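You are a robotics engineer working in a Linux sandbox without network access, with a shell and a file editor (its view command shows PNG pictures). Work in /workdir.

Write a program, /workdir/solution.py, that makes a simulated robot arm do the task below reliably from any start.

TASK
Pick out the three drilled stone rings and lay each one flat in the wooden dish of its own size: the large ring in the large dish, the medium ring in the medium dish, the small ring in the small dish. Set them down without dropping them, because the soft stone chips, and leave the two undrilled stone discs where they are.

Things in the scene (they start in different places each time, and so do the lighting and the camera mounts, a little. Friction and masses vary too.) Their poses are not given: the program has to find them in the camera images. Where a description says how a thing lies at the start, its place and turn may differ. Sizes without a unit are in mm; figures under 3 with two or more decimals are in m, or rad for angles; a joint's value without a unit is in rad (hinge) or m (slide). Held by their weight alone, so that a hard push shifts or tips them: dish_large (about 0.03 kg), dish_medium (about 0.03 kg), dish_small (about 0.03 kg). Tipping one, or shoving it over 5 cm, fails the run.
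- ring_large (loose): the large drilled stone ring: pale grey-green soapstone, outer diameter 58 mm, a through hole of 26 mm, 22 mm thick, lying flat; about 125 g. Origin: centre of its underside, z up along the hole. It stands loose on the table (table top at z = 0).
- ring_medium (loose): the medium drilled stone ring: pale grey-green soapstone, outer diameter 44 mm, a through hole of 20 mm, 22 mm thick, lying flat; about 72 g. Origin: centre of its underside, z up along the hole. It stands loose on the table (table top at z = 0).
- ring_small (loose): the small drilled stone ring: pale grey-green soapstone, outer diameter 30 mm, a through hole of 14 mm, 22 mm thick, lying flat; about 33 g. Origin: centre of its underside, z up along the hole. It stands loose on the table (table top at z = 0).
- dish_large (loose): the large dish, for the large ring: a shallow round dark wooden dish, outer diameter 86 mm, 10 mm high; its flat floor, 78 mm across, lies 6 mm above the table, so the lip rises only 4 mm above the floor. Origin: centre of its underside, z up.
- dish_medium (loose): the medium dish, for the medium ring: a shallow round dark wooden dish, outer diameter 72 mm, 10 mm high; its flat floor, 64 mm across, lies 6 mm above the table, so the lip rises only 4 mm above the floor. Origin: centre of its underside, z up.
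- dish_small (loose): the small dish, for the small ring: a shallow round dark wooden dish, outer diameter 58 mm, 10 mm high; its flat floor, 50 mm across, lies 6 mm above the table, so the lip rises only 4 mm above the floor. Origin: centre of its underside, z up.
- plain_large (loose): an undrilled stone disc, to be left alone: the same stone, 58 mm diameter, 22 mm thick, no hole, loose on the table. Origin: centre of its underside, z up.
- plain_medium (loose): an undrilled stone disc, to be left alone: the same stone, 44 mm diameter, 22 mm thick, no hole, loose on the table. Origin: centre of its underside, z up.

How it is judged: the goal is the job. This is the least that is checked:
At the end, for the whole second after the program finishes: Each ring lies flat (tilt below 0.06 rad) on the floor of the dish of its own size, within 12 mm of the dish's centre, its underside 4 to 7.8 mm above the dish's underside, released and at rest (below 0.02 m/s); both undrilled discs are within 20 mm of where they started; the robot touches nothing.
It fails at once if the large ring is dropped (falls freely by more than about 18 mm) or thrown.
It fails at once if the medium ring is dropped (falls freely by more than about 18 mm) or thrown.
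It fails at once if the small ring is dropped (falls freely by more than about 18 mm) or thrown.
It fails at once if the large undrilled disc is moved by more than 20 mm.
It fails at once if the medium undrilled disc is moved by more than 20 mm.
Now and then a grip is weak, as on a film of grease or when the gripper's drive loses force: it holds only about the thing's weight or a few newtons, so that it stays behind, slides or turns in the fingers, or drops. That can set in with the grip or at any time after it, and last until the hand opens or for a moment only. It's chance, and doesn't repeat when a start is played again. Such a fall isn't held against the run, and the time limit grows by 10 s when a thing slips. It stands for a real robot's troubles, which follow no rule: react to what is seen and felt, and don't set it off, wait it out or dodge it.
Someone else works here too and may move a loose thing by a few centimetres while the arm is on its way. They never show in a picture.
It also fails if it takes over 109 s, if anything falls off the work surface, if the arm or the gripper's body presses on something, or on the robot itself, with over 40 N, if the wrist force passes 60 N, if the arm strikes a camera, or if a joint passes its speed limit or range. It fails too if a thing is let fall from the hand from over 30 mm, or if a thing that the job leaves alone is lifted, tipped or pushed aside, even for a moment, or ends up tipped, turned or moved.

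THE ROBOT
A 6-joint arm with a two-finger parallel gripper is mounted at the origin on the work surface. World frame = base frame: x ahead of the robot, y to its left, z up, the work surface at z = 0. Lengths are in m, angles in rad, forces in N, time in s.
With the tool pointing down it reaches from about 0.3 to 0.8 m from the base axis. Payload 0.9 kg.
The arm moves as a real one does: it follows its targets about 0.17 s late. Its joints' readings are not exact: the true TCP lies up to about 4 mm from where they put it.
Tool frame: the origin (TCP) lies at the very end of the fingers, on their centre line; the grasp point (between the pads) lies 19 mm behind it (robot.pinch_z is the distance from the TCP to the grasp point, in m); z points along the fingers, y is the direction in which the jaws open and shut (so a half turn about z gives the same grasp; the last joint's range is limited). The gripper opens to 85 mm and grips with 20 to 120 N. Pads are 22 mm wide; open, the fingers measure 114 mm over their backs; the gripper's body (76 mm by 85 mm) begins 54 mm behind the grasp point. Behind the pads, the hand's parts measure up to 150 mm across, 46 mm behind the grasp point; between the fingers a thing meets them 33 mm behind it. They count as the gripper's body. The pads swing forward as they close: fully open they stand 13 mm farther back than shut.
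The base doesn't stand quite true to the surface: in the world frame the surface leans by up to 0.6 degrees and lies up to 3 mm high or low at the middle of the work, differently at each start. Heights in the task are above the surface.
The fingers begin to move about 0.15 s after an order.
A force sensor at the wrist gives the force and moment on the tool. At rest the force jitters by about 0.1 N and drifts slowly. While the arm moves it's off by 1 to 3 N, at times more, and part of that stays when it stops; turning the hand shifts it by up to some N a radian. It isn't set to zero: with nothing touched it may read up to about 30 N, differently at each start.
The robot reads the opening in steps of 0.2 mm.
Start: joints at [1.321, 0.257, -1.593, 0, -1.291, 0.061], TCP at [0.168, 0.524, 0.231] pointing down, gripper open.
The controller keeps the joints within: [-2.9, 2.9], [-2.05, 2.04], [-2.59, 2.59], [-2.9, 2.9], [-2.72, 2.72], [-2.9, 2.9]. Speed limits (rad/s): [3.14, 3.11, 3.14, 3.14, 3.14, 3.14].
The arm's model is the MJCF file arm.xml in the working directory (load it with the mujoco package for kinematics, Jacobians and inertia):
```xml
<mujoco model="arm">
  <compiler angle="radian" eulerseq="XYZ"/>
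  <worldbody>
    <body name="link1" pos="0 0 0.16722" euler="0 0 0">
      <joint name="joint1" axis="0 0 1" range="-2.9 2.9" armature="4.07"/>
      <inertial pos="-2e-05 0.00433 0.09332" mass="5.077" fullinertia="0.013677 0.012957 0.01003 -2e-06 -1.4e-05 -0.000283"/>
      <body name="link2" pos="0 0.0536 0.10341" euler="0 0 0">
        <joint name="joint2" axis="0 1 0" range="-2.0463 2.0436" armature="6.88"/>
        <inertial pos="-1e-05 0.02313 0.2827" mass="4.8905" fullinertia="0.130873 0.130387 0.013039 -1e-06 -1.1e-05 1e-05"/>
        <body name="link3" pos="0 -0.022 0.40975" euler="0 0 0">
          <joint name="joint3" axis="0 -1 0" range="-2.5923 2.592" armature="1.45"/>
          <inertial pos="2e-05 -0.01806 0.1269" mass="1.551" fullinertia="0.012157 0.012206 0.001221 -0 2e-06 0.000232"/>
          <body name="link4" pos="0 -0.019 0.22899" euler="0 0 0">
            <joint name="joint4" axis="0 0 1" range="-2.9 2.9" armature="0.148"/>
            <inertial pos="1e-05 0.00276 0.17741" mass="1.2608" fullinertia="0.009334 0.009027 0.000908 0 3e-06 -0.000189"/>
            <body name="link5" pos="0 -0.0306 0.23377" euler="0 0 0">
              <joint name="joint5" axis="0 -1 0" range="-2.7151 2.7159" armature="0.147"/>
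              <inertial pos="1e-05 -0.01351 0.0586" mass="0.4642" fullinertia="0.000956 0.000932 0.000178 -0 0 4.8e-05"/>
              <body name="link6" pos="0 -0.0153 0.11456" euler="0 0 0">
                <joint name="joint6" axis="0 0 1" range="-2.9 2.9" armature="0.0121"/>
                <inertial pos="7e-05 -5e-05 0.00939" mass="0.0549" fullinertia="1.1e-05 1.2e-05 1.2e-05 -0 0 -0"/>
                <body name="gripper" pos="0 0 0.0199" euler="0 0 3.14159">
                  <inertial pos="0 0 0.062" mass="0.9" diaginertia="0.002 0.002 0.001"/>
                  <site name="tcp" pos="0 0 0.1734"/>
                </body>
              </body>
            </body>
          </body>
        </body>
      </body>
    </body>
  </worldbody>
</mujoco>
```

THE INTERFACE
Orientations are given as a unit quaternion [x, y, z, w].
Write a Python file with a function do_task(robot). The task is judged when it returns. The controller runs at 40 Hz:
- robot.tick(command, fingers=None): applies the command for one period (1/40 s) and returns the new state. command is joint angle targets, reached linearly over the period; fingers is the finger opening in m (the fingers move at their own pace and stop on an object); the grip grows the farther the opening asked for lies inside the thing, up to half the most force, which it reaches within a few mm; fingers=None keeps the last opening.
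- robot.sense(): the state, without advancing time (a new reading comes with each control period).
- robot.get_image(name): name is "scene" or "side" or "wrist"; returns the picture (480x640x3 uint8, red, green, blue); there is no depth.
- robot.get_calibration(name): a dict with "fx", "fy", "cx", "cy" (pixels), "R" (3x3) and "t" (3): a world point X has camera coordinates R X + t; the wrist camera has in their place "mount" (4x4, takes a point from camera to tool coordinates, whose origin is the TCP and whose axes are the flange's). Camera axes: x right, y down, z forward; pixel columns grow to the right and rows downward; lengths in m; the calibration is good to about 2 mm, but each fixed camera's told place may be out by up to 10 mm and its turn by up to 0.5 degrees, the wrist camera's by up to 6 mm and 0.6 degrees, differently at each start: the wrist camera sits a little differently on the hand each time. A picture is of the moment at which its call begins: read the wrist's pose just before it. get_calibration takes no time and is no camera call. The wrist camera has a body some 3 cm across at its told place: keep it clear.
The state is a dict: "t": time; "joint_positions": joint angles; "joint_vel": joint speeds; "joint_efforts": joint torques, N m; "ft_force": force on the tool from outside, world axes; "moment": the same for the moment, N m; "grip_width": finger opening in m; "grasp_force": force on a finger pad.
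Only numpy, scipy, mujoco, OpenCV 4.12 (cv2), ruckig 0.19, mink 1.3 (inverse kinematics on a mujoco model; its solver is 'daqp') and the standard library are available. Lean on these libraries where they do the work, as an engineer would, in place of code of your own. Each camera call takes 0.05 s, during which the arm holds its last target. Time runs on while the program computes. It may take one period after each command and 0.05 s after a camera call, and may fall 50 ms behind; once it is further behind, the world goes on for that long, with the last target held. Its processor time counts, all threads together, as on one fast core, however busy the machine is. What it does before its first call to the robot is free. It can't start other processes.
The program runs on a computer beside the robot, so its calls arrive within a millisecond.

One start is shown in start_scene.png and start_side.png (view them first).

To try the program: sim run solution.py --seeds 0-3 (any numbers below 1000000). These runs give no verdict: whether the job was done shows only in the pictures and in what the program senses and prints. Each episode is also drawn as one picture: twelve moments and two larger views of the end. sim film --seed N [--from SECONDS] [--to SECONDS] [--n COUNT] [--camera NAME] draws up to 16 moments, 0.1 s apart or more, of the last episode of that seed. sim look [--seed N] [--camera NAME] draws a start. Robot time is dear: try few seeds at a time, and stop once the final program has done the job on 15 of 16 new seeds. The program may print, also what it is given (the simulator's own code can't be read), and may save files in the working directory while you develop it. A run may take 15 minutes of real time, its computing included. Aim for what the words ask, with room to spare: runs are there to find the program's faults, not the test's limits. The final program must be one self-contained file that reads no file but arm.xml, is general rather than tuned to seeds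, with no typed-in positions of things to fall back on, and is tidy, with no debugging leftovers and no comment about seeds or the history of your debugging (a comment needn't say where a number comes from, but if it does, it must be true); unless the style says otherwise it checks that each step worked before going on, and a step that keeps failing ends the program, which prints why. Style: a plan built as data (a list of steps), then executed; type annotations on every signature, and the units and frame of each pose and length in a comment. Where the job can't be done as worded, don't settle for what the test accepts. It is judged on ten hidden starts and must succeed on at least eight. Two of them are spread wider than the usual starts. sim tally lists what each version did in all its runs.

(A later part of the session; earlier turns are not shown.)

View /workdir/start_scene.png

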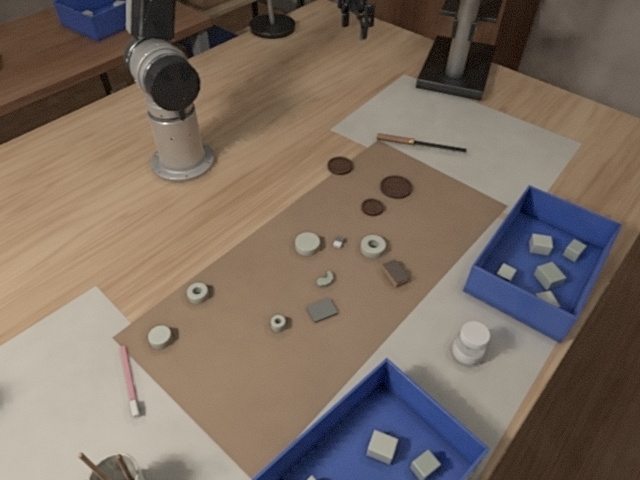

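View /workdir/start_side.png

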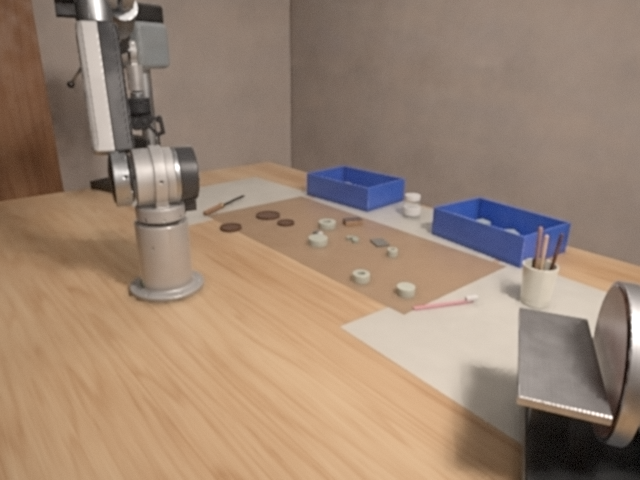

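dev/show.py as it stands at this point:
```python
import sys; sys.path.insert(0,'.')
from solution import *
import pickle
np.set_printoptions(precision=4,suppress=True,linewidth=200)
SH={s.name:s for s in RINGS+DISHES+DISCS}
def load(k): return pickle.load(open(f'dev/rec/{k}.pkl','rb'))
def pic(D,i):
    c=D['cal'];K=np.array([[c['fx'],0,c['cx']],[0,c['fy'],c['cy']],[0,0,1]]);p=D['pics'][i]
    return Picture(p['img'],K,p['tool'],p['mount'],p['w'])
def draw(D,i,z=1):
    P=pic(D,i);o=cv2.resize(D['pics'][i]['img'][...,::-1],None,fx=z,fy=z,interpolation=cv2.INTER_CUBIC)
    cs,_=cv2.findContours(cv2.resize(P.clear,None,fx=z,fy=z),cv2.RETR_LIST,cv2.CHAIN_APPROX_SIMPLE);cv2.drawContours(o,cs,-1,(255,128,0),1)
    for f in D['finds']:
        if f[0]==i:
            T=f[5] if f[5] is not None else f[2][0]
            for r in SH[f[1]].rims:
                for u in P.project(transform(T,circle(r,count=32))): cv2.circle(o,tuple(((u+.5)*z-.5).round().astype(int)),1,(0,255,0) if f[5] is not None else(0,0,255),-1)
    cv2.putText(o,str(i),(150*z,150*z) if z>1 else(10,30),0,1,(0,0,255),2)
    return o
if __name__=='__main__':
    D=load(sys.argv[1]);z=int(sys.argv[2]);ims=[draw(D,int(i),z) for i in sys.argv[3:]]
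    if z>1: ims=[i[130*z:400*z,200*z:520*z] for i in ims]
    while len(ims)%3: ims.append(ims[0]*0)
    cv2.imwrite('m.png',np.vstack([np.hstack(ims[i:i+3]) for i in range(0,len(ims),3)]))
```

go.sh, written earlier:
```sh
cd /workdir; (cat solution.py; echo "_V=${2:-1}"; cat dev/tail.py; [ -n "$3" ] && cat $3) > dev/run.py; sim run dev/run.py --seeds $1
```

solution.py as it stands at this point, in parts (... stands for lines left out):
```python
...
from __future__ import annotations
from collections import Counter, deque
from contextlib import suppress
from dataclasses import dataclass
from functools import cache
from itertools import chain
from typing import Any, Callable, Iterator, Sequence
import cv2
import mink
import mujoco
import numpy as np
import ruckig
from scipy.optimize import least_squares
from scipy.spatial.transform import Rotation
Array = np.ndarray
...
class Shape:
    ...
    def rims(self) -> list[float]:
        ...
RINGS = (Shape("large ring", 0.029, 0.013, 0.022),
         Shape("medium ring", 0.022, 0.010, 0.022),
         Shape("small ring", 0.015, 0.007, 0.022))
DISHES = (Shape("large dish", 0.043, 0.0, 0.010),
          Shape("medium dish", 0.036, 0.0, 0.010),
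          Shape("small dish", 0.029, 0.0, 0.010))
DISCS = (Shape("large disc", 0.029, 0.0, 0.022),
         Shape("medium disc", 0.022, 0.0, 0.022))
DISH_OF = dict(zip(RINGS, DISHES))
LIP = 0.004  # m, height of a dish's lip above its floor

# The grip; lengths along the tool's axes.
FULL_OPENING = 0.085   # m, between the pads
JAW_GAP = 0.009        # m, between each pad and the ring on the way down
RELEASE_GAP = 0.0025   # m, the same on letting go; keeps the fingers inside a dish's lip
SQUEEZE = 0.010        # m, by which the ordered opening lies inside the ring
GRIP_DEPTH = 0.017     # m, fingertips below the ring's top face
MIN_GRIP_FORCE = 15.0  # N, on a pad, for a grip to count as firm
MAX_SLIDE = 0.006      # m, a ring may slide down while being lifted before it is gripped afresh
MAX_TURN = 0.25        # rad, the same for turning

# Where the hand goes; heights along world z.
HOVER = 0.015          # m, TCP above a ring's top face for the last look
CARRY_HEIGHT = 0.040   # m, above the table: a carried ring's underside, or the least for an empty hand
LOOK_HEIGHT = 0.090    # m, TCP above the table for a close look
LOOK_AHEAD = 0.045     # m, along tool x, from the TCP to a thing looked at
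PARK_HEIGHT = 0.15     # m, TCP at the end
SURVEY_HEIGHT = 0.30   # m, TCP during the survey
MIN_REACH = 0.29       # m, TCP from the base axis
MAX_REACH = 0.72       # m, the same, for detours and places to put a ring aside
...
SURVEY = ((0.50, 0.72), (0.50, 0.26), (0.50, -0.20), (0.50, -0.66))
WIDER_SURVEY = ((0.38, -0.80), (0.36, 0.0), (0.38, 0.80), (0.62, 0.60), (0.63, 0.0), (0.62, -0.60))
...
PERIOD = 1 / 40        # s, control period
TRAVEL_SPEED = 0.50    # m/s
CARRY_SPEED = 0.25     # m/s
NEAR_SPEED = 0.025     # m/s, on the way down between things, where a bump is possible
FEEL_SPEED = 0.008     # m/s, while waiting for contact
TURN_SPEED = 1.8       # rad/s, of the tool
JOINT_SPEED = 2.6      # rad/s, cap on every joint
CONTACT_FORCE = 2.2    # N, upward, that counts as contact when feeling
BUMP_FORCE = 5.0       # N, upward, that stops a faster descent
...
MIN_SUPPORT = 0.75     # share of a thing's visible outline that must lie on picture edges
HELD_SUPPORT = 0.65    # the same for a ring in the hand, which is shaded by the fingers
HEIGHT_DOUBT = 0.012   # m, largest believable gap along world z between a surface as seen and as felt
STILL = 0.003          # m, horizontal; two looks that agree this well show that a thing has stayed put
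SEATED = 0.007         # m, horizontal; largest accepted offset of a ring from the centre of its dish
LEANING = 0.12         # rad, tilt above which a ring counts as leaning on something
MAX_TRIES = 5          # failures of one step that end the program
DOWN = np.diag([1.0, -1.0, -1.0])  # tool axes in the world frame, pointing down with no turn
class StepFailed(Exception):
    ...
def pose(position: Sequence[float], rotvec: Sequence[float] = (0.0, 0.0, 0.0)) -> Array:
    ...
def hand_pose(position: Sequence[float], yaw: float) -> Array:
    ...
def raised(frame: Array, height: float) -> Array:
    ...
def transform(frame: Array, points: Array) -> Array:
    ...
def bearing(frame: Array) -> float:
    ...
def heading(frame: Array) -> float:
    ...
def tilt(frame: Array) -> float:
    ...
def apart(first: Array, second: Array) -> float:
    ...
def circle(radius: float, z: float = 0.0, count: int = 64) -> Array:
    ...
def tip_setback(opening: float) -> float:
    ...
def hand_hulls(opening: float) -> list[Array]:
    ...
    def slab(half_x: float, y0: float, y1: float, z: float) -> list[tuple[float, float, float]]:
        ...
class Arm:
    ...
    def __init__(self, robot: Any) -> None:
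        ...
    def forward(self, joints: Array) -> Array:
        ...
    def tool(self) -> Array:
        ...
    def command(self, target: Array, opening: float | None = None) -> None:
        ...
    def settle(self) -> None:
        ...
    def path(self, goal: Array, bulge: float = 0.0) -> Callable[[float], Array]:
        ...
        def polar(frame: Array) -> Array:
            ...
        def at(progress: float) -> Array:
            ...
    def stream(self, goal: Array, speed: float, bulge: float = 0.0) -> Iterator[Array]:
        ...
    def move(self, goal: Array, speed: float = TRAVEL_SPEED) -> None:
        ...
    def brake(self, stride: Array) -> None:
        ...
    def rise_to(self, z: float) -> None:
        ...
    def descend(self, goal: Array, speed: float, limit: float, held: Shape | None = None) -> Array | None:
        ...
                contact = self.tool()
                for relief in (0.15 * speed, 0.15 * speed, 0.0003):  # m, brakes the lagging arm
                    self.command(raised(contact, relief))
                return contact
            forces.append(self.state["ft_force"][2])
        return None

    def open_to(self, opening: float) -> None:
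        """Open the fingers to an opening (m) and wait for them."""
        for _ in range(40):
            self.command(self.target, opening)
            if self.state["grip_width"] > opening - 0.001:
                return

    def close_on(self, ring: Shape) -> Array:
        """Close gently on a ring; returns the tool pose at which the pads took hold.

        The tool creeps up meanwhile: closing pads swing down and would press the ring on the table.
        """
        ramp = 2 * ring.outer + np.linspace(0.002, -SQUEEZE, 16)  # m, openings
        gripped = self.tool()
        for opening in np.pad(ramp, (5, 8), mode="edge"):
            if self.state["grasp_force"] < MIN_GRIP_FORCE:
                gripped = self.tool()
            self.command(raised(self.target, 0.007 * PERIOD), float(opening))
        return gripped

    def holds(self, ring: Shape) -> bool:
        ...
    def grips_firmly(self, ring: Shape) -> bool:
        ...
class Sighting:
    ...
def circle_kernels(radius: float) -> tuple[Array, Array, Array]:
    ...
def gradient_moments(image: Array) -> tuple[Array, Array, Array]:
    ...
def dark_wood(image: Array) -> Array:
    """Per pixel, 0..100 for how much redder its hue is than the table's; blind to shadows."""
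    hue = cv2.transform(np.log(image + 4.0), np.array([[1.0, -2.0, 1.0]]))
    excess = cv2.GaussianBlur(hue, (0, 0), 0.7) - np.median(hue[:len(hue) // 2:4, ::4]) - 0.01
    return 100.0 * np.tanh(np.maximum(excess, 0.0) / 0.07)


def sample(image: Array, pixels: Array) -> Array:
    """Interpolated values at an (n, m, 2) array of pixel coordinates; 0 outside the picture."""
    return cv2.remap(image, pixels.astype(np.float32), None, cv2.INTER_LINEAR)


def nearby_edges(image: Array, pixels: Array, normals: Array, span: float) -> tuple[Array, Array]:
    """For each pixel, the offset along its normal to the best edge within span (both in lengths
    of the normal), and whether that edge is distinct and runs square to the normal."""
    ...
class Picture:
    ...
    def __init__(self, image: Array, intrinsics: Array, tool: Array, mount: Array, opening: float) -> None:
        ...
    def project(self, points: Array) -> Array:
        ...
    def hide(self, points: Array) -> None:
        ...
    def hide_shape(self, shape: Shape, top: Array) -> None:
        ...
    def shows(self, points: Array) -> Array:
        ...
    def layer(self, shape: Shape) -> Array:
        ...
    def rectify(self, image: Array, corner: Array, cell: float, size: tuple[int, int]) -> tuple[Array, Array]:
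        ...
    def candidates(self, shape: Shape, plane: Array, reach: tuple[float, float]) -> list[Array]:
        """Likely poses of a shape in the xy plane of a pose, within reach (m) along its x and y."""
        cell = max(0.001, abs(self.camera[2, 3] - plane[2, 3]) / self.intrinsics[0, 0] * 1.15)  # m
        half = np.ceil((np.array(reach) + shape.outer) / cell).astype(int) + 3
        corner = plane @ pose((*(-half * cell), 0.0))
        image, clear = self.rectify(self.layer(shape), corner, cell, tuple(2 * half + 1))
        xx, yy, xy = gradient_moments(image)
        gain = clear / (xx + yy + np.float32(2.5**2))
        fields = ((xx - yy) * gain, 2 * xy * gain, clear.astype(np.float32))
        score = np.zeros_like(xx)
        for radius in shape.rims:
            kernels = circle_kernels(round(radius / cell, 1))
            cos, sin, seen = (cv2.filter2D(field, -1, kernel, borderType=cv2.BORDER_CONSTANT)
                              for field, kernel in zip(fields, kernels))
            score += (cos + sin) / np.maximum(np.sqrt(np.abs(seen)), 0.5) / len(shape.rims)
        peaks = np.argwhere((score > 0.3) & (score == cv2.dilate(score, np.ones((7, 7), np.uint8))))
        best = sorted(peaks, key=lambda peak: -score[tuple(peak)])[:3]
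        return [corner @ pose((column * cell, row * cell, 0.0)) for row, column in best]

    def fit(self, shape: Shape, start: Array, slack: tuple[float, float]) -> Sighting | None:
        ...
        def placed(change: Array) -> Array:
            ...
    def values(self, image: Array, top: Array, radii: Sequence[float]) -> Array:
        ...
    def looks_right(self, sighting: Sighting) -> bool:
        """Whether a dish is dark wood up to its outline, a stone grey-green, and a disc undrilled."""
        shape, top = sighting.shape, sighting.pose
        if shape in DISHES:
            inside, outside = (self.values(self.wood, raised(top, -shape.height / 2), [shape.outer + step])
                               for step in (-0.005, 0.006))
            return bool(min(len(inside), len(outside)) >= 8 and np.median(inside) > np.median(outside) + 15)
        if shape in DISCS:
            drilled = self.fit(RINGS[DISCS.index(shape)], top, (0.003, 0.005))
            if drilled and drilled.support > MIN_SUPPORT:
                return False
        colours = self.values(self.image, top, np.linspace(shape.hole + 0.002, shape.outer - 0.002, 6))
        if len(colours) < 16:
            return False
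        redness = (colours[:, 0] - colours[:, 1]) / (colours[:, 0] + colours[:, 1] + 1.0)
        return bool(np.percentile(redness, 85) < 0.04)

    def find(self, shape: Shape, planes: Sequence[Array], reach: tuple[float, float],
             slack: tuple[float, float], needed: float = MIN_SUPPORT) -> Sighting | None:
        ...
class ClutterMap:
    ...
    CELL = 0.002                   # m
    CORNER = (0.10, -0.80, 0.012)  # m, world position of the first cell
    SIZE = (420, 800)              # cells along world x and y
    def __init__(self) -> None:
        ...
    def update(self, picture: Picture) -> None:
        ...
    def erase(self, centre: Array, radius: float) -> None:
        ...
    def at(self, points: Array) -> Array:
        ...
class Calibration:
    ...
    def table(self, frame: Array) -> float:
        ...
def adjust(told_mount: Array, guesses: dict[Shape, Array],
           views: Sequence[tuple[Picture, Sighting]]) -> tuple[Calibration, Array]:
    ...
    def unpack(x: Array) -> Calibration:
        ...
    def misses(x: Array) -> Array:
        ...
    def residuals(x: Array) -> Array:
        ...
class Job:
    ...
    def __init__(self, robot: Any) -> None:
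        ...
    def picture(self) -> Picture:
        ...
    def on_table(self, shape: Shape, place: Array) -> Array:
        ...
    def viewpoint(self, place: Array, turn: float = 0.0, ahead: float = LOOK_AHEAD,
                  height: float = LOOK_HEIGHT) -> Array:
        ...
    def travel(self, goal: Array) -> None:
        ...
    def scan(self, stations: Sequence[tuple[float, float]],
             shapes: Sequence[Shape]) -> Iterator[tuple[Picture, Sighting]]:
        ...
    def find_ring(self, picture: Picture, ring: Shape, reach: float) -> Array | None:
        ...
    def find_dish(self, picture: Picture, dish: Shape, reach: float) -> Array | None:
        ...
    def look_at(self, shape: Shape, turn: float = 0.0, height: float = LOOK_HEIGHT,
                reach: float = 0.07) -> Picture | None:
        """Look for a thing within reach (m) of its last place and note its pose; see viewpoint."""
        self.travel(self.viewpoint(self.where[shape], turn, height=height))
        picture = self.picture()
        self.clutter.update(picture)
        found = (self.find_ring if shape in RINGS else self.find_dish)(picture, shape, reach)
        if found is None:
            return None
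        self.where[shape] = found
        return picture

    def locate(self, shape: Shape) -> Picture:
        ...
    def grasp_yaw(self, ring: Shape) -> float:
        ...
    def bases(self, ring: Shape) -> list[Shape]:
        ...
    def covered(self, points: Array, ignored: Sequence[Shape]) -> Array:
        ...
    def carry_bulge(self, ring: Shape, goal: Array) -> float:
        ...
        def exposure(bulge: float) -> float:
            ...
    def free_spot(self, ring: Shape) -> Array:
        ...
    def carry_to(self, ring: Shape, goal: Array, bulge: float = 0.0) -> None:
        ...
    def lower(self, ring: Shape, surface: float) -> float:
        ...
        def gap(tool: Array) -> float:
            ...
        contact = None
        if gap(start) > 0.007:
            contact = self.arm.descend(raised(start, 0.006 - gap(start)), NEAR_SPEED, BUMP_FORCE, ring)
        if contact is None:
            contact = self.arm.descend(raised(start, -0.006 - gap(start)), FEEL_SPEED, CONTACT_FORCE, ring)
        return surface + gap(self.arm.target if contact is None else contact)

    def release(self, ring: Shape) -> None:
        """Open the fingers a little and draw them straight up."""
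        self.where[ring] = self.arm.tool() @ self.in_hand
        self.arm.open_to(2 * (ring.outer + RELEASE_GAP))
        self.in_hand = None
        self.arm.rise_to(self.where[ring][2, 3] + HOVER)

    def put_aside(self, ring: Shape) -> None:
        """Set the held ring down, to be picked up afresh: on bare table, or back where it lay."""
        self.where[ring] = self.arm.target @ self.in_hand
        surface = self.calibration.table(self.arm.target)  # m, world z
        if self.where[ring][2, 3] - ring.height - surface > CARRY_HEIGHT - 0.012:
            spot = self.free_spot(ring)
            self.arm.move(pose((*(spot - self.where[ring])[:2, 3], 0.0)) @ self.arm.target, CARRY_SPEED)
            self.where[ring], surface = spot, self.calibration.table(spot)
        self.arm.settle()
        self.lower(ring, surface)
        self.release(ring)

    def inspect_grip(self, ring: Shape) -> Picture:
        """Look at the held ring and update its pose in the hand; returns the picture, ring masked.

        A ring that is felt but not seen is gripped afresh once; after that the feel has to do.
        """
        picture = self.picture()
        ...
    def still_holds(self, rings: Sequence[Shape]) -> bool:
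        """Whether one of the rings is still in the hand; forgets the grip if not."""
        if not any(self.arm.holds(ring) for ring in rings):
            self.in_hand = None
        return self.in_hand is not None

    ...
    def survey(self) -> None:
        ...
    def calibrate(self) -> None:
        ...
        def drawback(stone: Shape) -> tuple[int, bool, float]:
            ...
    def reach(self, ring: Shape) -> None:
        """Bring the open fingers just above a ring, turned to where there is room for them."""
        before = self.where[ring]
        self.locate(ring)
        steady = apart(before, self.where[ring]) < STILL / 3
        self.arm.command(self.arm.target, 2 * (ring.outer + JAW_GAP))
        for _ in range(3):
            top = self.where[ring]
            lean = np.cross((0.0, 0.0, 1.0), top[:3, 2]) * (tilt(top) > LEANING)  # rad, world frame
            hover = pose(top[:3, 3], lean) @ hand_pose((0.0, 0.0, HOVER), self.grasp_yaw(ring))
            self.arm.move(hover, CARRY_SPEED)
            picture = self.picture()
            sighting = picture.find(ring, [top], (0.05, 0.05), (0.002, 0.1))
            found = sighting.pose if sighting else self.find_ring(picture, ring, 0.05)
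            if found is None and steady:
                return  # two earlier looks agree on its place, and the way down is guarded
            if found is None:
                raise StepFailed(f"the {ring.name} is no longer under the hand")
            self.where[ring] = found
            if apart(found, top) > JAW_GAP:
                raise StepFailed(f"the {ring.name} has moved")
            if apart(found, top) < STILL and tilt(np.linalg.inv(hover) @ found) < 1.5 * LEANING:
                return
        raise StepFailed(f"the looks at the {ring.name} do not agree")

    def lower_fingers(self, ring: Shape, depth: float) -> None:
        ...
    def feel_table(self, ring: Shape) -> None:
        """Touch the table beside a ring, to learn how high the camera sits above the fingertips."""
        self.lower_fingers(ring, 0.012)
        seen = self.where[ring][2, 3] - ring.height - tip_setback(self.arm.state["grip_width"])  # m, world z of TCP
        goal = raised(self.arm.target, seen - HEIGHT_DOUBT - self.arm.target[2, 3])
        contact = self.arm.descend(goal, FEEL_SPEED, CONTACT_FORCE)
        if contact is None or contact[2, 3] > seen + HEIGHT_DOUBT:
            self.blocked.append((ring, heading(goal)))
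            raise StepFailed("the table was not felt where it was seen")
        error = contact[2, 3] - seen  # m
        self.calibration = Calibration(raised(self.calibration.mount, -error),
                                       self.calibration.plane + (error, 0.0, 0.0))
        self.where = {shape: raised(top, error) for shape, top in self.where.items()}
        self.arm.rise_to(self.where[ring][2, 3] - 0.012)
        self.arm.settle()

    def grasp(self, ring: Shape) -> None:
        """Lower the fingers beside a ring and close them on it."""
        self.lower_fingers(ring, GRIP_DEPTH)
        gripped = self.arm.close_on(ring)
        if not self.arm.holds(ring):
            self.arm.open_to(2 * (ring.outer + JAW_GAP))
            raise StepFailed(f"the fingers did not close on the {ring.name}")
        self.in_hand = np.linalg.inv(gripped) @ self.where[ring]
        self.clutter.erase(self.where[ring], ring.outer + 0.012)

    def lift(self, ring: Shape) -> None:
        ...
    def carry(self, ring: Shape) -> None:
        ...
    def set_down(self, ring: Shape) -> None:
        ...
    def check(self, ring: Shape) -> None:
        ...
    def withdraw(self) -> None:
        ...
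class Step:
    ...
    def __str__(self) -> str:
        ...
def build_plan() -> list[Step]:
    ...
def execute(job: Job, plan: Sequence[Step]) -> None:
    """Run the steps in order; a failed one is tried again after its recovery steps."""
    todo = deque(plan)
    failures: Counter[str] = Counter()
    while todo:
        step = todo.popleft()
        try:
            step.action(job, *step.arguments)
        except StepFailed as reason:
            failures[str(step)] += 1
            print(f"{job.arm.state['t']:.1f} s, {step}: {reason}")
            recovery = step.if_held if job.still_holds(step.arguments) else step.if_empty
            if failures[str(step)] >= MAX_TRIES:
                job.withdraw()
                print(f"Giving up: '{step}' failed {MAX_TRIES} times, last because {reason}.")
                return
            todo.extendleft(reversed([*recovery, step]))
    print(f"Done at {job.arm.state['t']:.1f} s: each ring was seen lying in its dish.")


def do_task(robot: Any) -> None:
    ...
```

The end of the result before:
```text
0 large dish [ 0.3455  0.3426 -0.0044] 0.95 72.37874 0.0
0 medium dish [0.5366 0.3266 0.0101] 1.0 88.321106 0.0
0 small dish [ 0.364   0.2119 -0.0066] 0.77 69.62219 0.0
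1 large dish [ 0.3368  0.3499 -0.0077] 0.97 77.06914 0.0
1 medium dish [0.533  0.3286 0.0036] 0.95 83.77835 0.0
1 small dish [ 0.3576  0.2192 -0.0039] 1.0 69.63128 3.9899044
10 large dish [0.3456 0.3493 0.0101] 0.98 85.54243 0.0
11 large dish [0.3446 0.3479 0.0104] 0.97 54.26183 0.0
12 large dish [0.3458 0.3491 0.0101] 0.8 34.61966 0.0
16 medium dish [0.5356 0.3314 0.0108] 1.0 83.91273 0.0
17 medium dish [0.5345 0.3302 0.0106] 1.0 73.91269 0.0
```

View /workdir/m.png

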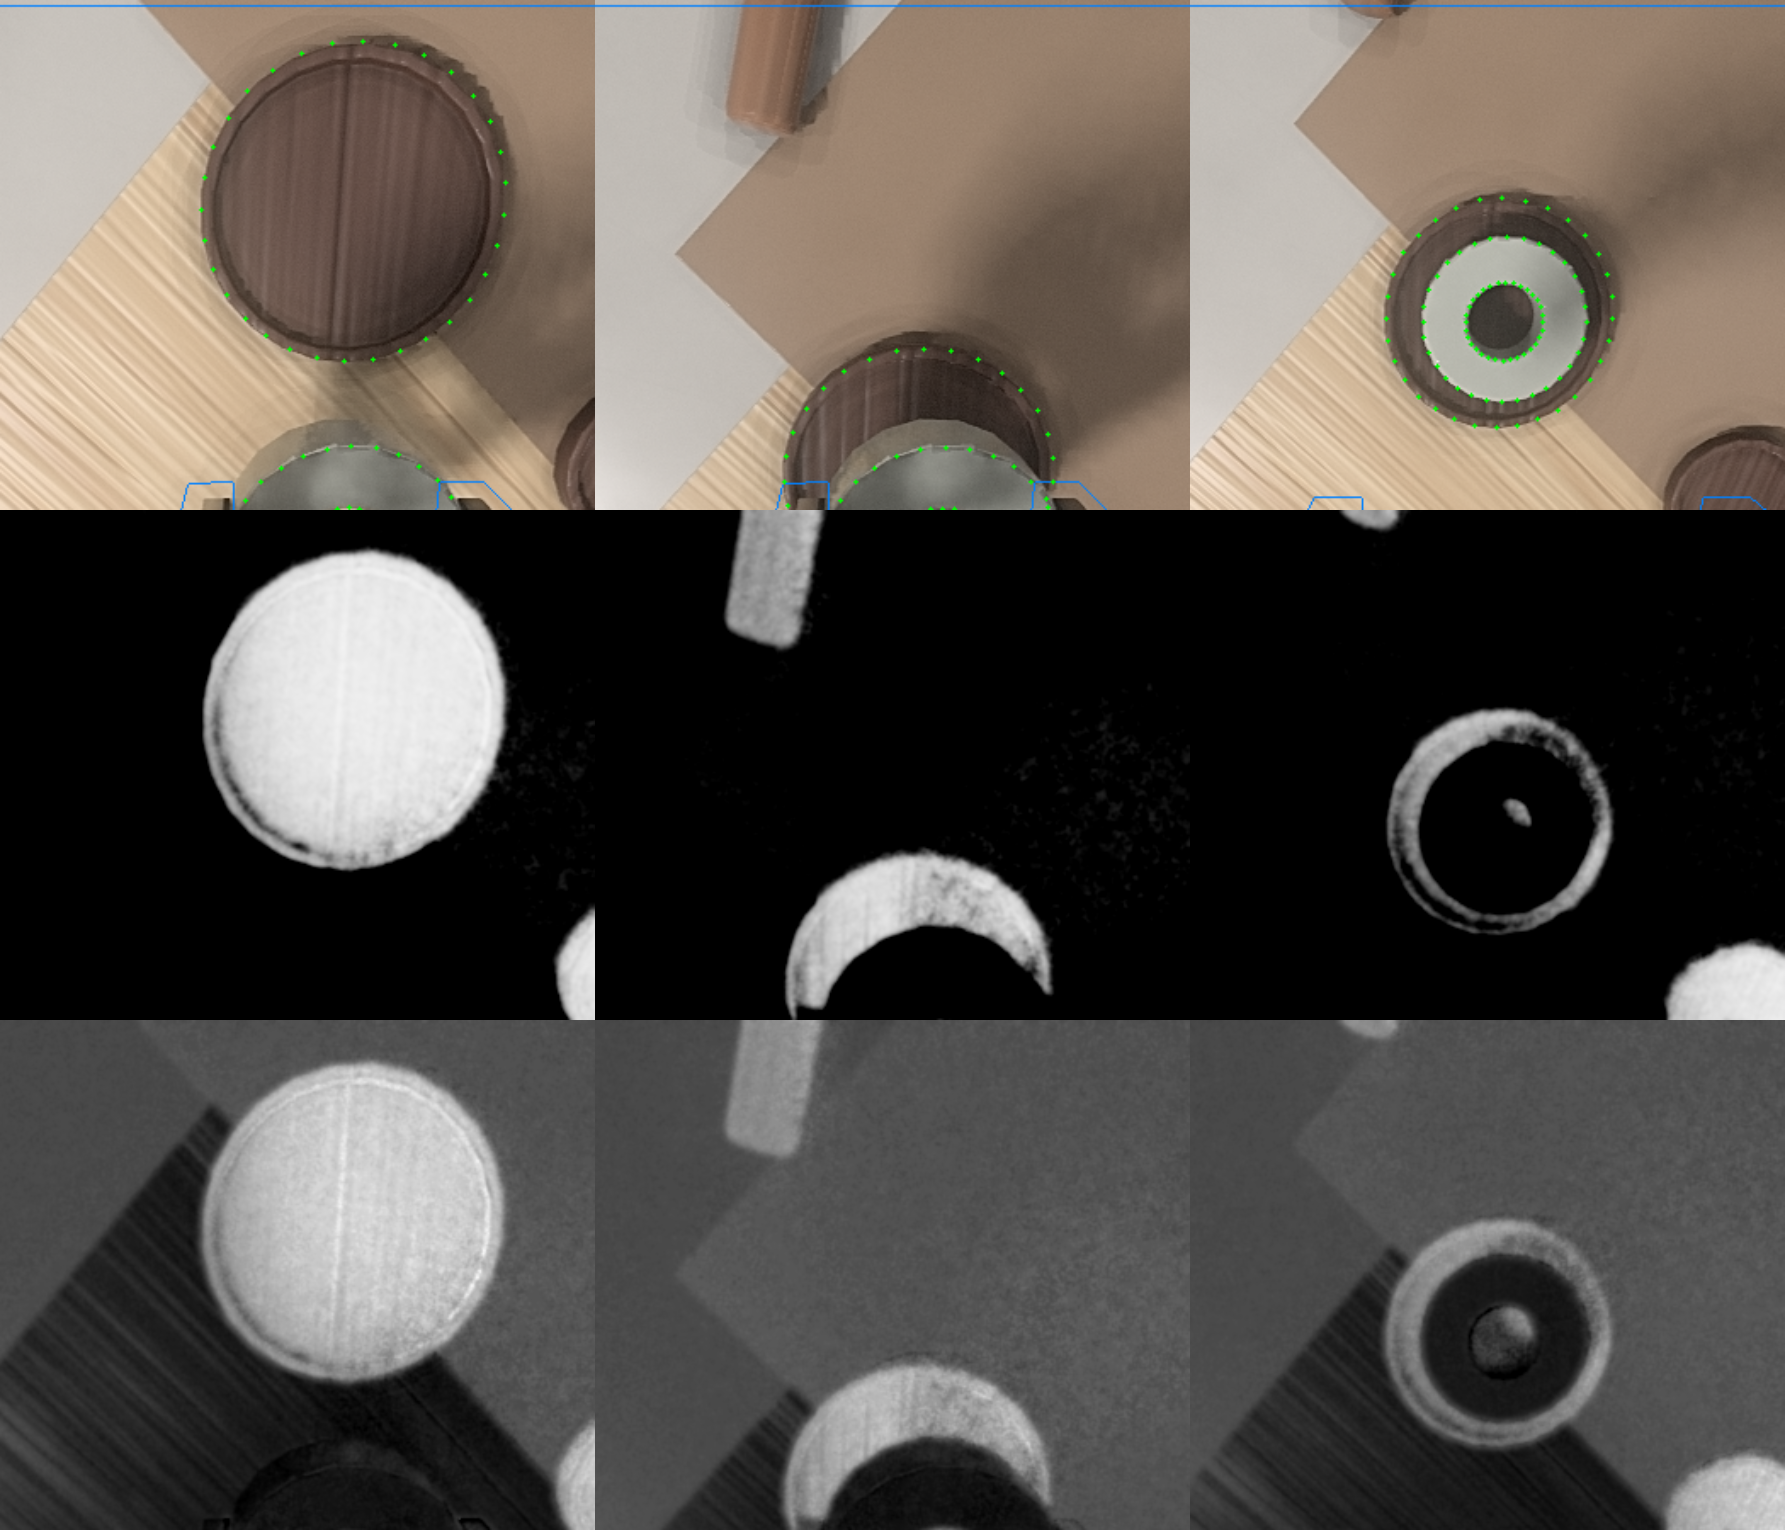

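```bash
cd /workdir; cat > dev/t7.py <<'E'
import sys,glob; sys.path.insert(0,'dev')
from show import *
for k in sorted(glob.glob('dev/rec/*.pkl')):
  D=pickle.load(open(k,'rb'));sv=[];cl=[];pos={};miss=0;con=[]
  for f in D['finds']:
    if 'dish' in f[1]:
      P=pic(D,f[0]);P.clear=(np.unpackbits(f[7]).reshape(480,640)*255).astype(np.uint8);sh=SH[f[1]]
      x=P.find(sh,f[2],f[3],f[4]);hi=P.tool[2,3]>.25
      if x is None: miss+=(not hi); continue
      if P.shows(transform(x.pose,circle(sh.outer))).mean()<.8 and hi: continue
      (sv if hi else cl).append(x.support);pos.setdefault(f[1],[]).append(x.pose[:2,3])
      a,b=(P.values(P.wood,raised(x.pose,-.005),[sh.outer+s]) for s in(-.005,.006));con.append(np.median(a)-np.median(b))
  print(k[8:],'survey',len(sv),np.round(min(sv),2),'close',len(cl),np.round([min(cl),np.mean(cl)],2),'missed',miss,'contrast',round(min(con)),'spread',[round(np.abs(v-np.median(v,0)).max()*1000) for v in pos.values()])
E
python dev/t7.py; python - <<'E'
exec(open('dev/ed.py').read())
span('    """Per pixel, 0..100 for','\n\ndef sample','''    """Per pixel, -100..100 for how much redder its hue is than the table's; blind to shadows."""
    hue = cv2.transform(np.log(image + 4.0), np.array([[1.0, -2.0, 1.0]]))
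    excess = cv2.GaussianBlur(hue, (0, 0), 0.7) - np.median(hue[:len(hue) // 2:4, ::4]) - 0.01
    return 100.0 * np.tanh(excess / 0.08)
''')
rep("        xx, yy, xy = gradient_moments(image)\n","        xx, yy, xy = gradient_moments(np.maximum(image, 0.0))  # stones are negative in the wood layer\n")
rep("np.median(outside) + 15)","np.median(outside) + 20)")
rep('''        if found is None:
            self.locate(dish)
        else:
            self.where[dish] = found
        offset''','''        if found is not None:  # otherwise the dish is taken to be where the ring was set down in it
            self.where[dish] = found
        offset''')
save()
E
echo; python dev/t7.py
```

```text
11.pkl survey 9 0.91 close 2 [0.94 0.96] missed 0 contrast 75 spread [7, 9, 9]
370004.pkl survey 9 0.91 close 13 [0.95 0.99] missed 0 contrast 74 spread [7, 10, 11]
382891.pkl survey 7 0.94 close 11 [1. 1.] missed 2 contrast 74 spread [7, 8, 8]
385683.pkl survey 6 0.77 close 5 [0.8  0.95] missed 0 contrast 35 spread [9, 3, 4]
386610.pkl survey 8 0.97 close 12 [0.97 1.  ] missed 0 contrast 80 spread [4, 5, 3]
390291.pkl survey 7 0.89 close 11 [1. 1.] missed 0 contrast 43 spread [3, 6, 2]

11.pkl survey 9 0.86 close 2 [0.95 0.97] missed 0 contrast 75 spread [7, 9, 10]
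370004.pkl survey 9 0.86 close 13 [0.95 0.99] missed 0 contrast 74 spread [7, 10, 12]
382891.pkl survey 7 0.92 close 11 [1. 1.] missed 2 contrast 68 spread [8, 9, 8]
385683.pkl survey 6 0.88 close 5 [0.92 0.98] missed 0 contrast 44 spread [9, 3, 3]
386610.pkl survey 8 0.95 close 12 [0.97 1.  ] missed 0 contrast 79 spread [4, 6, 4]
390291.pkl survey 7 0.89 close 11 [1. 1.] missed 0 contrast 38 spread [3, 7, 2]
Traceback (most recent call last):
  File "/workdir/dev/t7.py", line 13, in <module>
    print(k[8:],'survey',len(sv),np.round(min(sv),2),'close',len(cl),np.round([min(cl),np.mean(cl)],2),'missed',miss,'contrast',round(min(con)),'spread',[round(np.abs(v-np.median(v,0)).max()*1000) for v in pos.values()])
                                                                               ~~~^^^^
ValueError: min() iterable argument is empty
Traceback (most recent call last):
  File "/workdir/dev/t7.py", line 13, in <module>
    print(k[8:],'survey',len(sv),np.round(min(sv),2),'close',len(cl),np.round([min(cl),np.mean(cl)],2),'missed',miss,'contrast',round(min(con)),'spread',[round(np.abs(v-np.median(v,0)).max()*1000) for v in pos.values()])
                                                                               ~~~^^^^
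ValueError: min() iterable argument is empty
```

```bash
cd /workdir; rm dev/rec/$(python - <<'E'
import glob,pickle,os
for k in glob.glob('dev/rec/*.pkl'):
    D=pickle.load(open(k,'rb'))
    if not any('dish' in f[1] and f[0]>3 and f[5] is not None for f in D['finds']): print(os.path.basename(k))
E
) 2>/dev/null; sed -i 's/^  print(k\[8:\]/  if cl: print(k[8:]/' dev/t7.py; python dev/t7.py; python - <<'E'
import sys; sys.path.insert(0,'dev')
from show import *
D=load(382891);print([(f[0],f[1]) for f in D['finds'] if 'dish' in f[1] and f[5] is None and f[0]>3])
E
python dev/show.py 382891 1 4 5 6
```

View /workdir/m.png

```text
11.pkl survey 9 0.86 close 2 [0.95 0.97] missed 0 contrast 75 spread [7, 9, 10]
370004.pkl survey 9 0.86 close 13 [0.95 0.99] missed 0 contrast 74 spread [7, 10, 12]
382891.pkl survey 7 0.92 close 11 [1. 1.] missed 2 contrast 68 spread [8, 9, 8]
385683.pkl survey 6 0.88 close 5 [0.92 0.98] missed 0 contrast 44 spread [9, 3, 3]
386610.pkl survey 8 0.95 close 12 [0.97 1.  ] missed 0 contrast 79 spread [4, 6, 4]
390291.pkl survey 7 0.89 close 11 [1. 1.] missed 0 contrast 38 spread [3, 7, 2]
396491.pkl survey 8 0.92 close 22 [1. 1.] missed 1 contrast 83 spread [11, 6, 6]
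402823.pkl survey 4 0.97 close 13 [0.88 0.98] missed 0 contrast 61 spread [1, 3, 5]
403520.pkl survey 7 0.89 close 11 [0.97 1.  ] missed 0 contrast 77 spread [8, 3, 9]
405988.pkl survey 6 0.83 close 11 [0.97 0.99] missed 0 contrast 46 spread [11, 7, 6]
[(4, 'small dish'), (5, 'large dish')]
```

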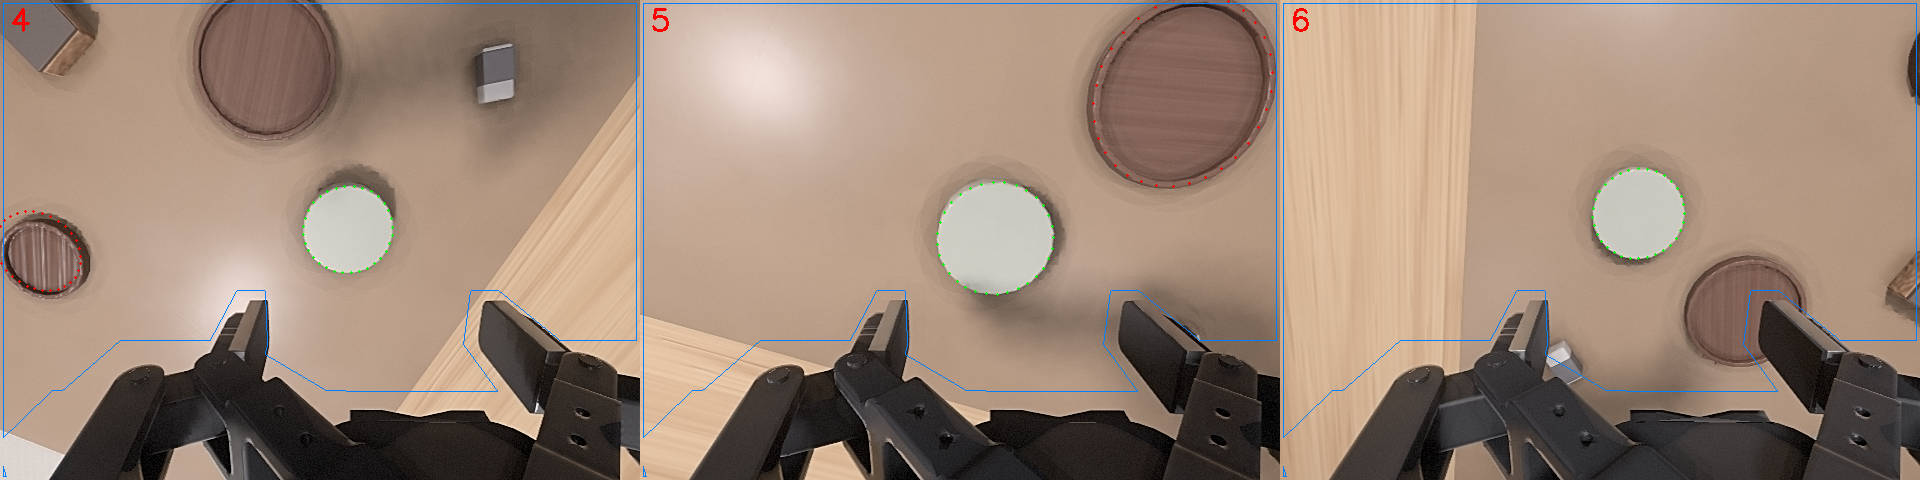

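```bash
cd /workdir; python - <<'E'
exec(open('dev/ed.py').read())
rep('''        if found is not None:  # otherwise the dish is taken to be where the ring was set down in it
            self.where[dish] = found
''','''        if found is None:
            print(f"The rim of the {dish.name} is not seen; going by where it was before the set-down.")
        else:
            self.where[dish] = found
''')
rep("each ring was seen lying in its dish.","each ring passed its check.")
save()
E
awk 'length>120{print FILENAME":"FNR}' solution.py; sim run solution.py --seeds 200-203; sim run solution.py --seeds 204-207
```

```text
seed 200: ran (63.82 s, 1.27 s of it while the program computed)
  peaks (forces smoothed over 0.04 s; joint_speed as a share of its limit): {'wrist_N': 15.84, 'joint_speed': 0.71}
  printed:
    Done at 62.5 s: each ring passed its check.
seed 201: ran (64.97 s, 1.29 s of it while the program computed)
  peaks (forces smoothed over 0.04 s; joint_speed as a share of its limit): {'wrist_N': 16.74, 'joint_speed': 0.57}
  printed:
    Done at 63.7 s: each ring passed its check.
seed 202: ran (63.45 s, 1.25 s of it while the program computed)
  peaks (forces smoothed over 0.04 s; joint_speed as a share of its limit): {'wrist_N': 19.37, 'joint_speed': 0.6}
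  printed:
    Done at 62.1 s: each ring passed its check.
seed 203: ran (62.08 s, 1.26 s of it while the program computed)
  peaks (forces smoothed over 0.04 s; joint_speed as a share of its limit): {'wrist_N': 17.44, 'joint_speed': 0.56}; upsets: ['ring_large was moved 23 mm at 8.3 s']
  printed:
    Done at 60.8 s: each ring passed its check.
seed 200 drawn, picture: /workdir/pics/film_26_200.png
seed 201 drawn, picture: /workdir/pics/film_26_201.png
seed 202 drawn, picture: /workdir/pics/film_26_202.png
seed 203 drawn, picture: /workdir/pics/film_26_203.png
4 run
seed 204: ran (63.39 s, 1.27 s of it while the program computed)
  peaks (forces smoothed over 0.04 s; joint_speed as a share of its limit): {'wrist_N': 13.27, 'joint_speed': 0.61}
  printed:
    Done at 62.1 s: each ring passed its check.
seed 205: stopped at 119.01 s: out of time (119.01 s, 2.81 s of it while the program computed)
  peaks (forces smoothed over 0.04 s; joint_speed as a share of its limit): {'wrist_N': 17.81, 'joint_speed': 0.66}; upsets: ['ring_large was moved 21 mm at 14.2 s']
  printed:
    81.0 s, check small ring: the small ring cannot be found
    100.2 s, reach small ring: the small ring cannot be found
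seed 206: ran (61.83 s, 1.3 s of it while the program computed)
  peaks (forces smoothed over 0.04 s; joint_speed as a share of its limit): {'wrist_N': 16.99, 'joint_speed': 0.65}; upsets: ['ring_large was moved 22 mm at 13.5 s']
  printed:
    Done at 60.5 s: each ring passed its check.
seed 207: ran (62.42 s, 1.27 s of it while the program computed)
  peaks (forces smoothed over 0.04 s; joint_speed as a share of its limit): {'wrist_N': 19.39, 'joint_speed': 0.57}; upsets: ['ring_large was moved 16 mm at 8.0 s']
  printed:
    Done at 61.1 s: each ring passed its check.
seed 204 drawn, picture: /workdir/pics/film_30_204.png
seed 205 drawn, picture: /workdir/pics/film_30_205.png
seed 206 drawn, picture: /workdir/pics/film_30_206.png
seed 207 drawn, picture: /workdir/pics/film_30_207.png
4 run
```

```bash
cd /workdir; sim film --seed 205 --from 57 --to 64.5 --n 16 --camera wrist
```

View /workdir/pics/film_30_205.png

```text
picture: /workdir/pics/part_1_205.png
```

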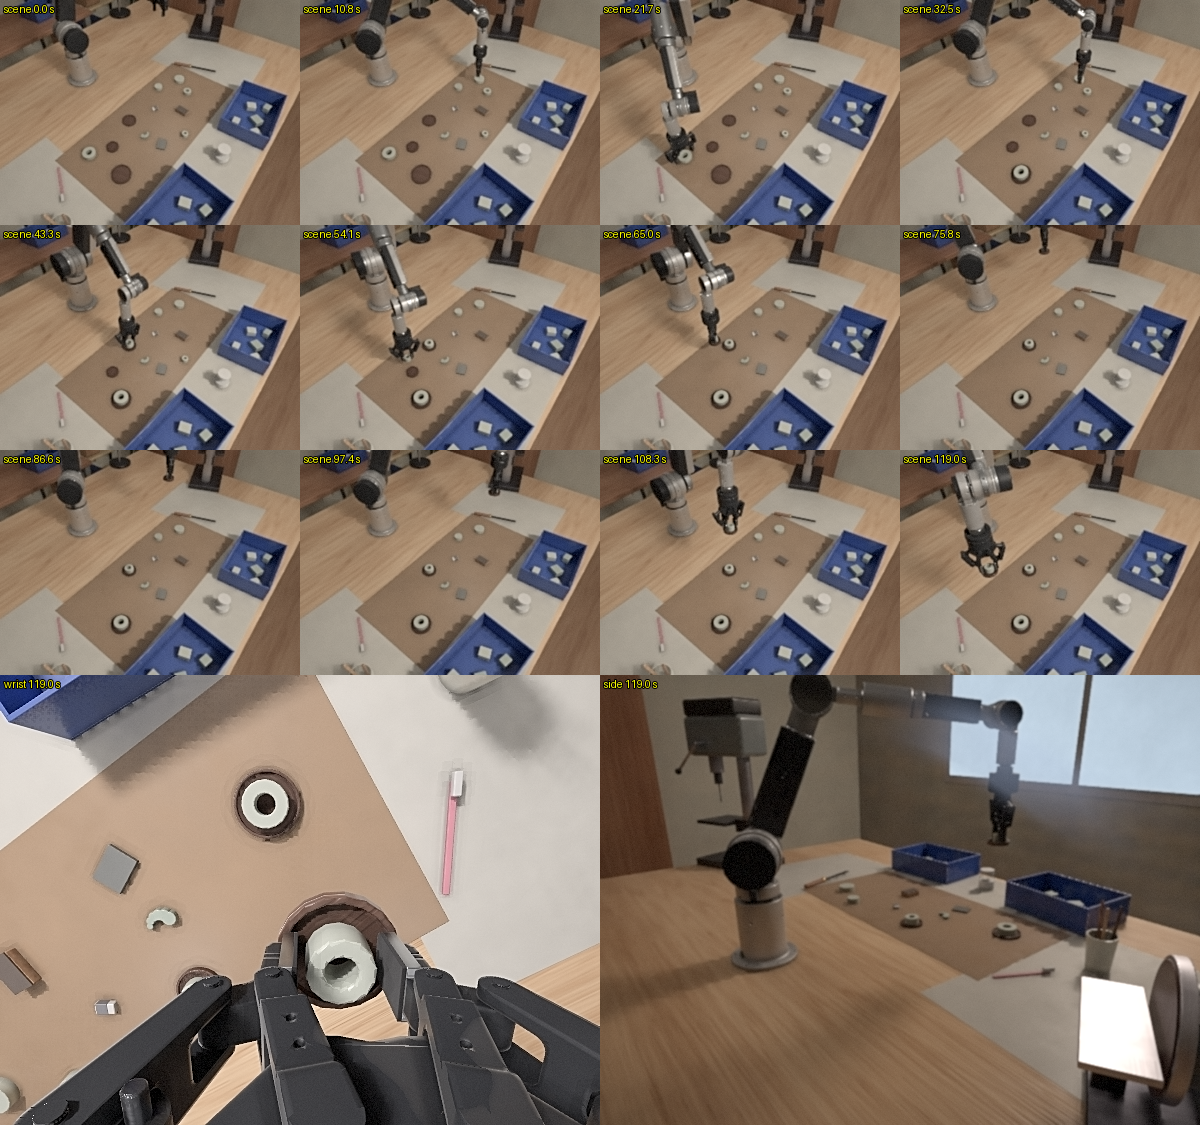

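View /workdir/pics/part_1_205.png

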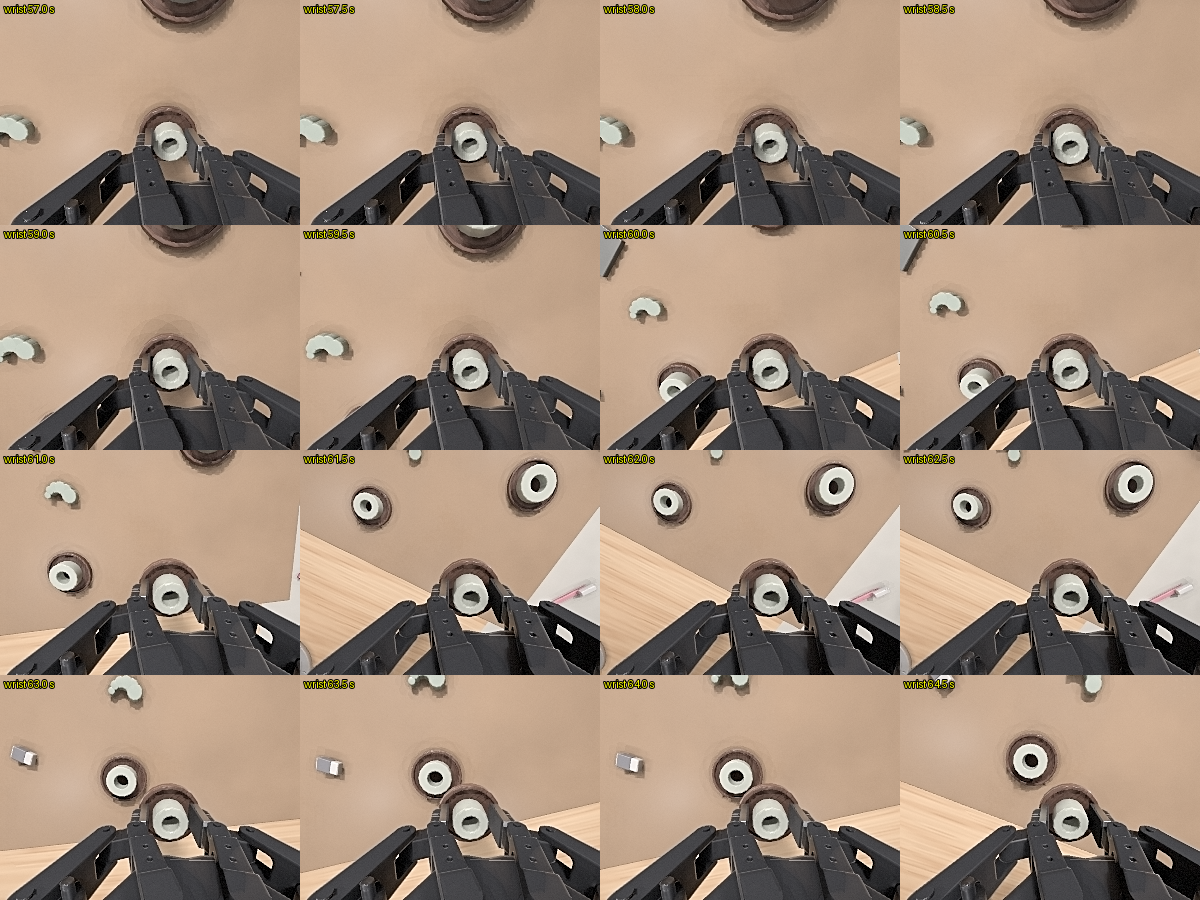

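```bash
cd /workdir; python - <<'E'
exec(open('dev/ed.py').read())
rep("GRIP_DEPTH = 0.017     # m, fingertips below the ring's top face","GRIP_DEPTH = 0.015     # m, fingertips below the ring's top face, so above a dish's lip")
rep("RELEASE_GAP = 0.0025   # m, the same on letting go; keeps the fingers inside a dish's lip","RELEASE_GAP = 0.0007   # m, the same on letting go; with more they could wedge inside a dish's lip")
span("    def open_to(","    def close_on",'''    def set_opening(self, opening: float) -> bool:
        """Move the fingers to an opening (m); returns whether they got there."""
        for _ in range(30):
            self.command(self.target, opening)
            if abs(self.state["grip_width"] - opening) < 0.0005:
                return True
        return False

''')
rep("self.arm.open_to(2 * (ring.outer + JAW_GAP))","self.arm.set_opening(2 * (ring.outer + JAW_GAP))")
span("    def release(self","    def put_aside",'''    def release(self, ring: Shape) -> None:
        """Let go of a ring that has been set down, and draw the fingers straight up.

        A weak grip may have let the fingers slide down inside a dish's lip, so they only open wide
        once they have risen above it. If they are caught all the same, they go back and try narrower.
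        """
        self.where[ring] = self.arm.tool() @ self.in_hand
        self.in_hand = None
        rest = self.arm.target
        for gap in (RELEASE_GAP, -RELEASE_GAP):
            self.arm.set_opening(2 * (ring.outer + gap))
            self.arm.move(raised(rest, 2.5 * LIP), NEAR_SPEED * 2)
            self.arm.settle()
            if self.arm.set_opening(2 * (ring.outer + JAW_GAP)):
                self.arm.rise_to(self.where[ring][2, 3] + HOVER)
                return
            self.arm.descend(rest, FEEL_SPEED, CONTACT_FORCE)
        raise StepFailed(f"the fingers are caught beside the {ring.name}")

''')
rep('''            self.in_hand = None
        return self.in_hand is not None''','''            self.in_hand = None
        return self.in_hand is not None''')
rep("self.lower_fingers(ring, 0.012)","self.lower_fingers(ring, ring.height - 0.010)")
rep("self.arm.rise_to(self.where[ring][2, 3] - 0.012)","self.arm.rise_to(self.where[ring][2, 3] - GRIP_DEPTH)")
save()
E
cat > dev/inj4.py <<'E'
_rel=Job.release; _so=Arm.set_opening; _n=[0]
def so(self,o):
    r=_so(self,o); print('     opening',round(o,4),r,round(self.state['grip_width'],4),'z',round(self.tool()[2,3],4)); return r
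Arm.set_opening=so
def release(self,ring):
    global RELEASE_GAP
    _n[0]+=1
    self.arm.set_opening(2*ring.outer+.0004)
    self.arm.descend(raised(self.arm.target,-.0075),FEEL_SPEED,CONTACT_FORCE)
    keep=RELEASE_GAP
    if _n[0]==2: RELEASE_GAP=type('G',(float,),{'__neg__':lambda s:-keep})(.003)
    try: _rel(self,ring)
    finally: RELEASE_GAP=keep
Job.release=release
def build_plan():
    r=RINGS[2]; S=lambda *a:[Step(x,(r,)) for x in a]
    rest=S(Job.grasp,Job.lift,Job.carry,Job.set_down,Job.check)
    return [Step(Job.survey),Step(Job.calibrate),*S(Job.reach,Job.feel_table),*rest,*S(Job.reach),*rest,Step(Job.withdraw)]
E
bash dev/go.sh 205 1 dev/inj4.py | grep -v "pic [456] " | cut -c1-160
```

```text
seed 205: ran (53.04 s, 1.22 s of it while the program computed)
  peaks (forces smoothed over 0.04 s; joint_speed as a share of its limit): {'wrist_N': 9.79, 'joint_speed': 0.57}; upsets: ['ring_large was moved 21 mm at 23.4
  printed:
    0.0 survey
    6.6 calibrate
         mount [-4.6454  4.8192  0.0464] plane [0.0012 0.0032 0.0002] n 23 miss med/max 0.0002 0.0005
    12.7 reach small ring
         pic 7 small ring (array([713.3,   9. ,  28.2]), 0.001, 0.98)
         pic 8 small ring (array([713.2,   9. ,  26.7]), 0.02, 0.98)
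    15.7 feel_table small ring
         descend 0.025 goal 14.2 contact False f -0.3 0.9 -0.2
         descend 0.008 goal -10.1 contact 1.4 f -0.3 7.0 6.4
    20.0 grasp small ring
         descend 0.025 goal 10.7 contact False f -0.5 -0.2 -0.3
         plane [0.0006 0.0032 0.0002] w 0.027641000000000002 gf 59.07086938619614
    21.2 lift small ring
         pic 9 small ring (array([712.8,   8.8,  67.1]), 0.03, 0.89)
         in_hand [ -0.4   0.4 -13.2] 0.03
    22.0 carry small ring
         pic 10 small ring None
         pic 10 small ring (array([ 441.8, -223.4,   62.7]), 0.039, 0.76)
         pic 10 small dish (array([ 490.7, -247.7,   12.3]), 0.0, 1.0)
         pic 11 small ring (array([ 490.8, -247.7,   63.5]), 0.023, 0.76)
         pic 11 small dish (array([ 490.1, -247.5,   12.2]), 0.0, 1.0)
         in_hand [ -0.9   0.5 -12.3] 0.024
    25.3 set_down small ring
         descend 0.025 goal 24.3 contact False f -0.2 0.6 0.2
         descend 0.008 goal 12.3 contact 16.1 f -0.1 8.5 8.5
         opening 0.0304 True 0.0304 z 0.0159
         descend 0.008 goal 8.9 contact 15.7 f -1.0 7.4 7.4
         opening 0.0314 True 0.0312 z 0.0155
         opening 0.048 True 0.0479 z 0.0257
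    30.6 check small ring
         pic 12 small ring (array([ 492.4, -248.3,   32.4]), 0.0, 1.0)
         pic 12 small dish (array([ 490.7, -247.8,   12.2]), 0.0, 1.0)
         offset small ring [ 1.6 -0.5 20.2] 0.0
    31.6 reach small ring
         pic 13 small ring (array([ 492.3, -248.3,   32.2]), 0.0, 0.98)
         pic 14 small ring (array([ 492.5, -248. ,   31.2]), 0.016, 0.96)
    33.5 grasp small ring
         descend 0.025 goal 15.7 contact False f -0.8 0.2 -0.2
         plane [0.0006 0.0032 0.0002] w 0.027008 gf 59.02328067342751
    35.9 lift small ring
         pic 15 small ring (array([ 491.7, -248.6,   66.2]), 0.021, 0.81)
         in_hand [ -0.5   0.4 -13.1] 0.021
    36.7 carry small ring
         pic 16 small ring (array([ 444.4, -223.6,   64. ]), 0.036, 0.78)
         pic 16 small dish (array([ 490.7, -247.7,   12.3]), 0.0, 1.0)
         pic 17 small ring (array([ 490.4, -247.5,   64.5]), 0.026, 0.79)
         pic 17 small dish (array([ 490.2, -247.5,   12.2]), 0.0, 1.0)
         in_hand [ -0.6   0.3 -13. ] 0.027
    39.3 set_down small ring
         descend 0.025 goal 23.7 contact False f -0.6 0.2 -0.2
         descend 0.008 goal 11.7 contact 16.2 f -0.1 10.2 10.1
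         opening 0.0304 True 0.0302 z 0.016
         descend 0.008 goal 9.0 contact False f -1.3 1.3 1.1
         opening 0.036 False 0.0354 z 0.0088
         opening 0.048 False 0.0373 z 0.0189
         descend 0.008 goal 9.0 contact False f 0.0 0.7 0.2
         opening 0.0286 True 0.0289 z 0.0091
         opening 0.048 True 0.0477 z 0.0188
    49.5 check small ring
         pic 18 small ring (array([ 491.5, -246. ,   32.3]), 0.0, 0.98)
         pic 18 small dish (array([ 490.8, -248.1,   12.2]), 0.0, 1.0)
         offset small ring [ 0.8  2.  20. ] 0.0
    50.8 withdraw
    Done at 51.7 s: each ring passed its check.
    rec 398331
seed 205 drawn, picture: /workdir/pics/film_31_205.png
1 run
```

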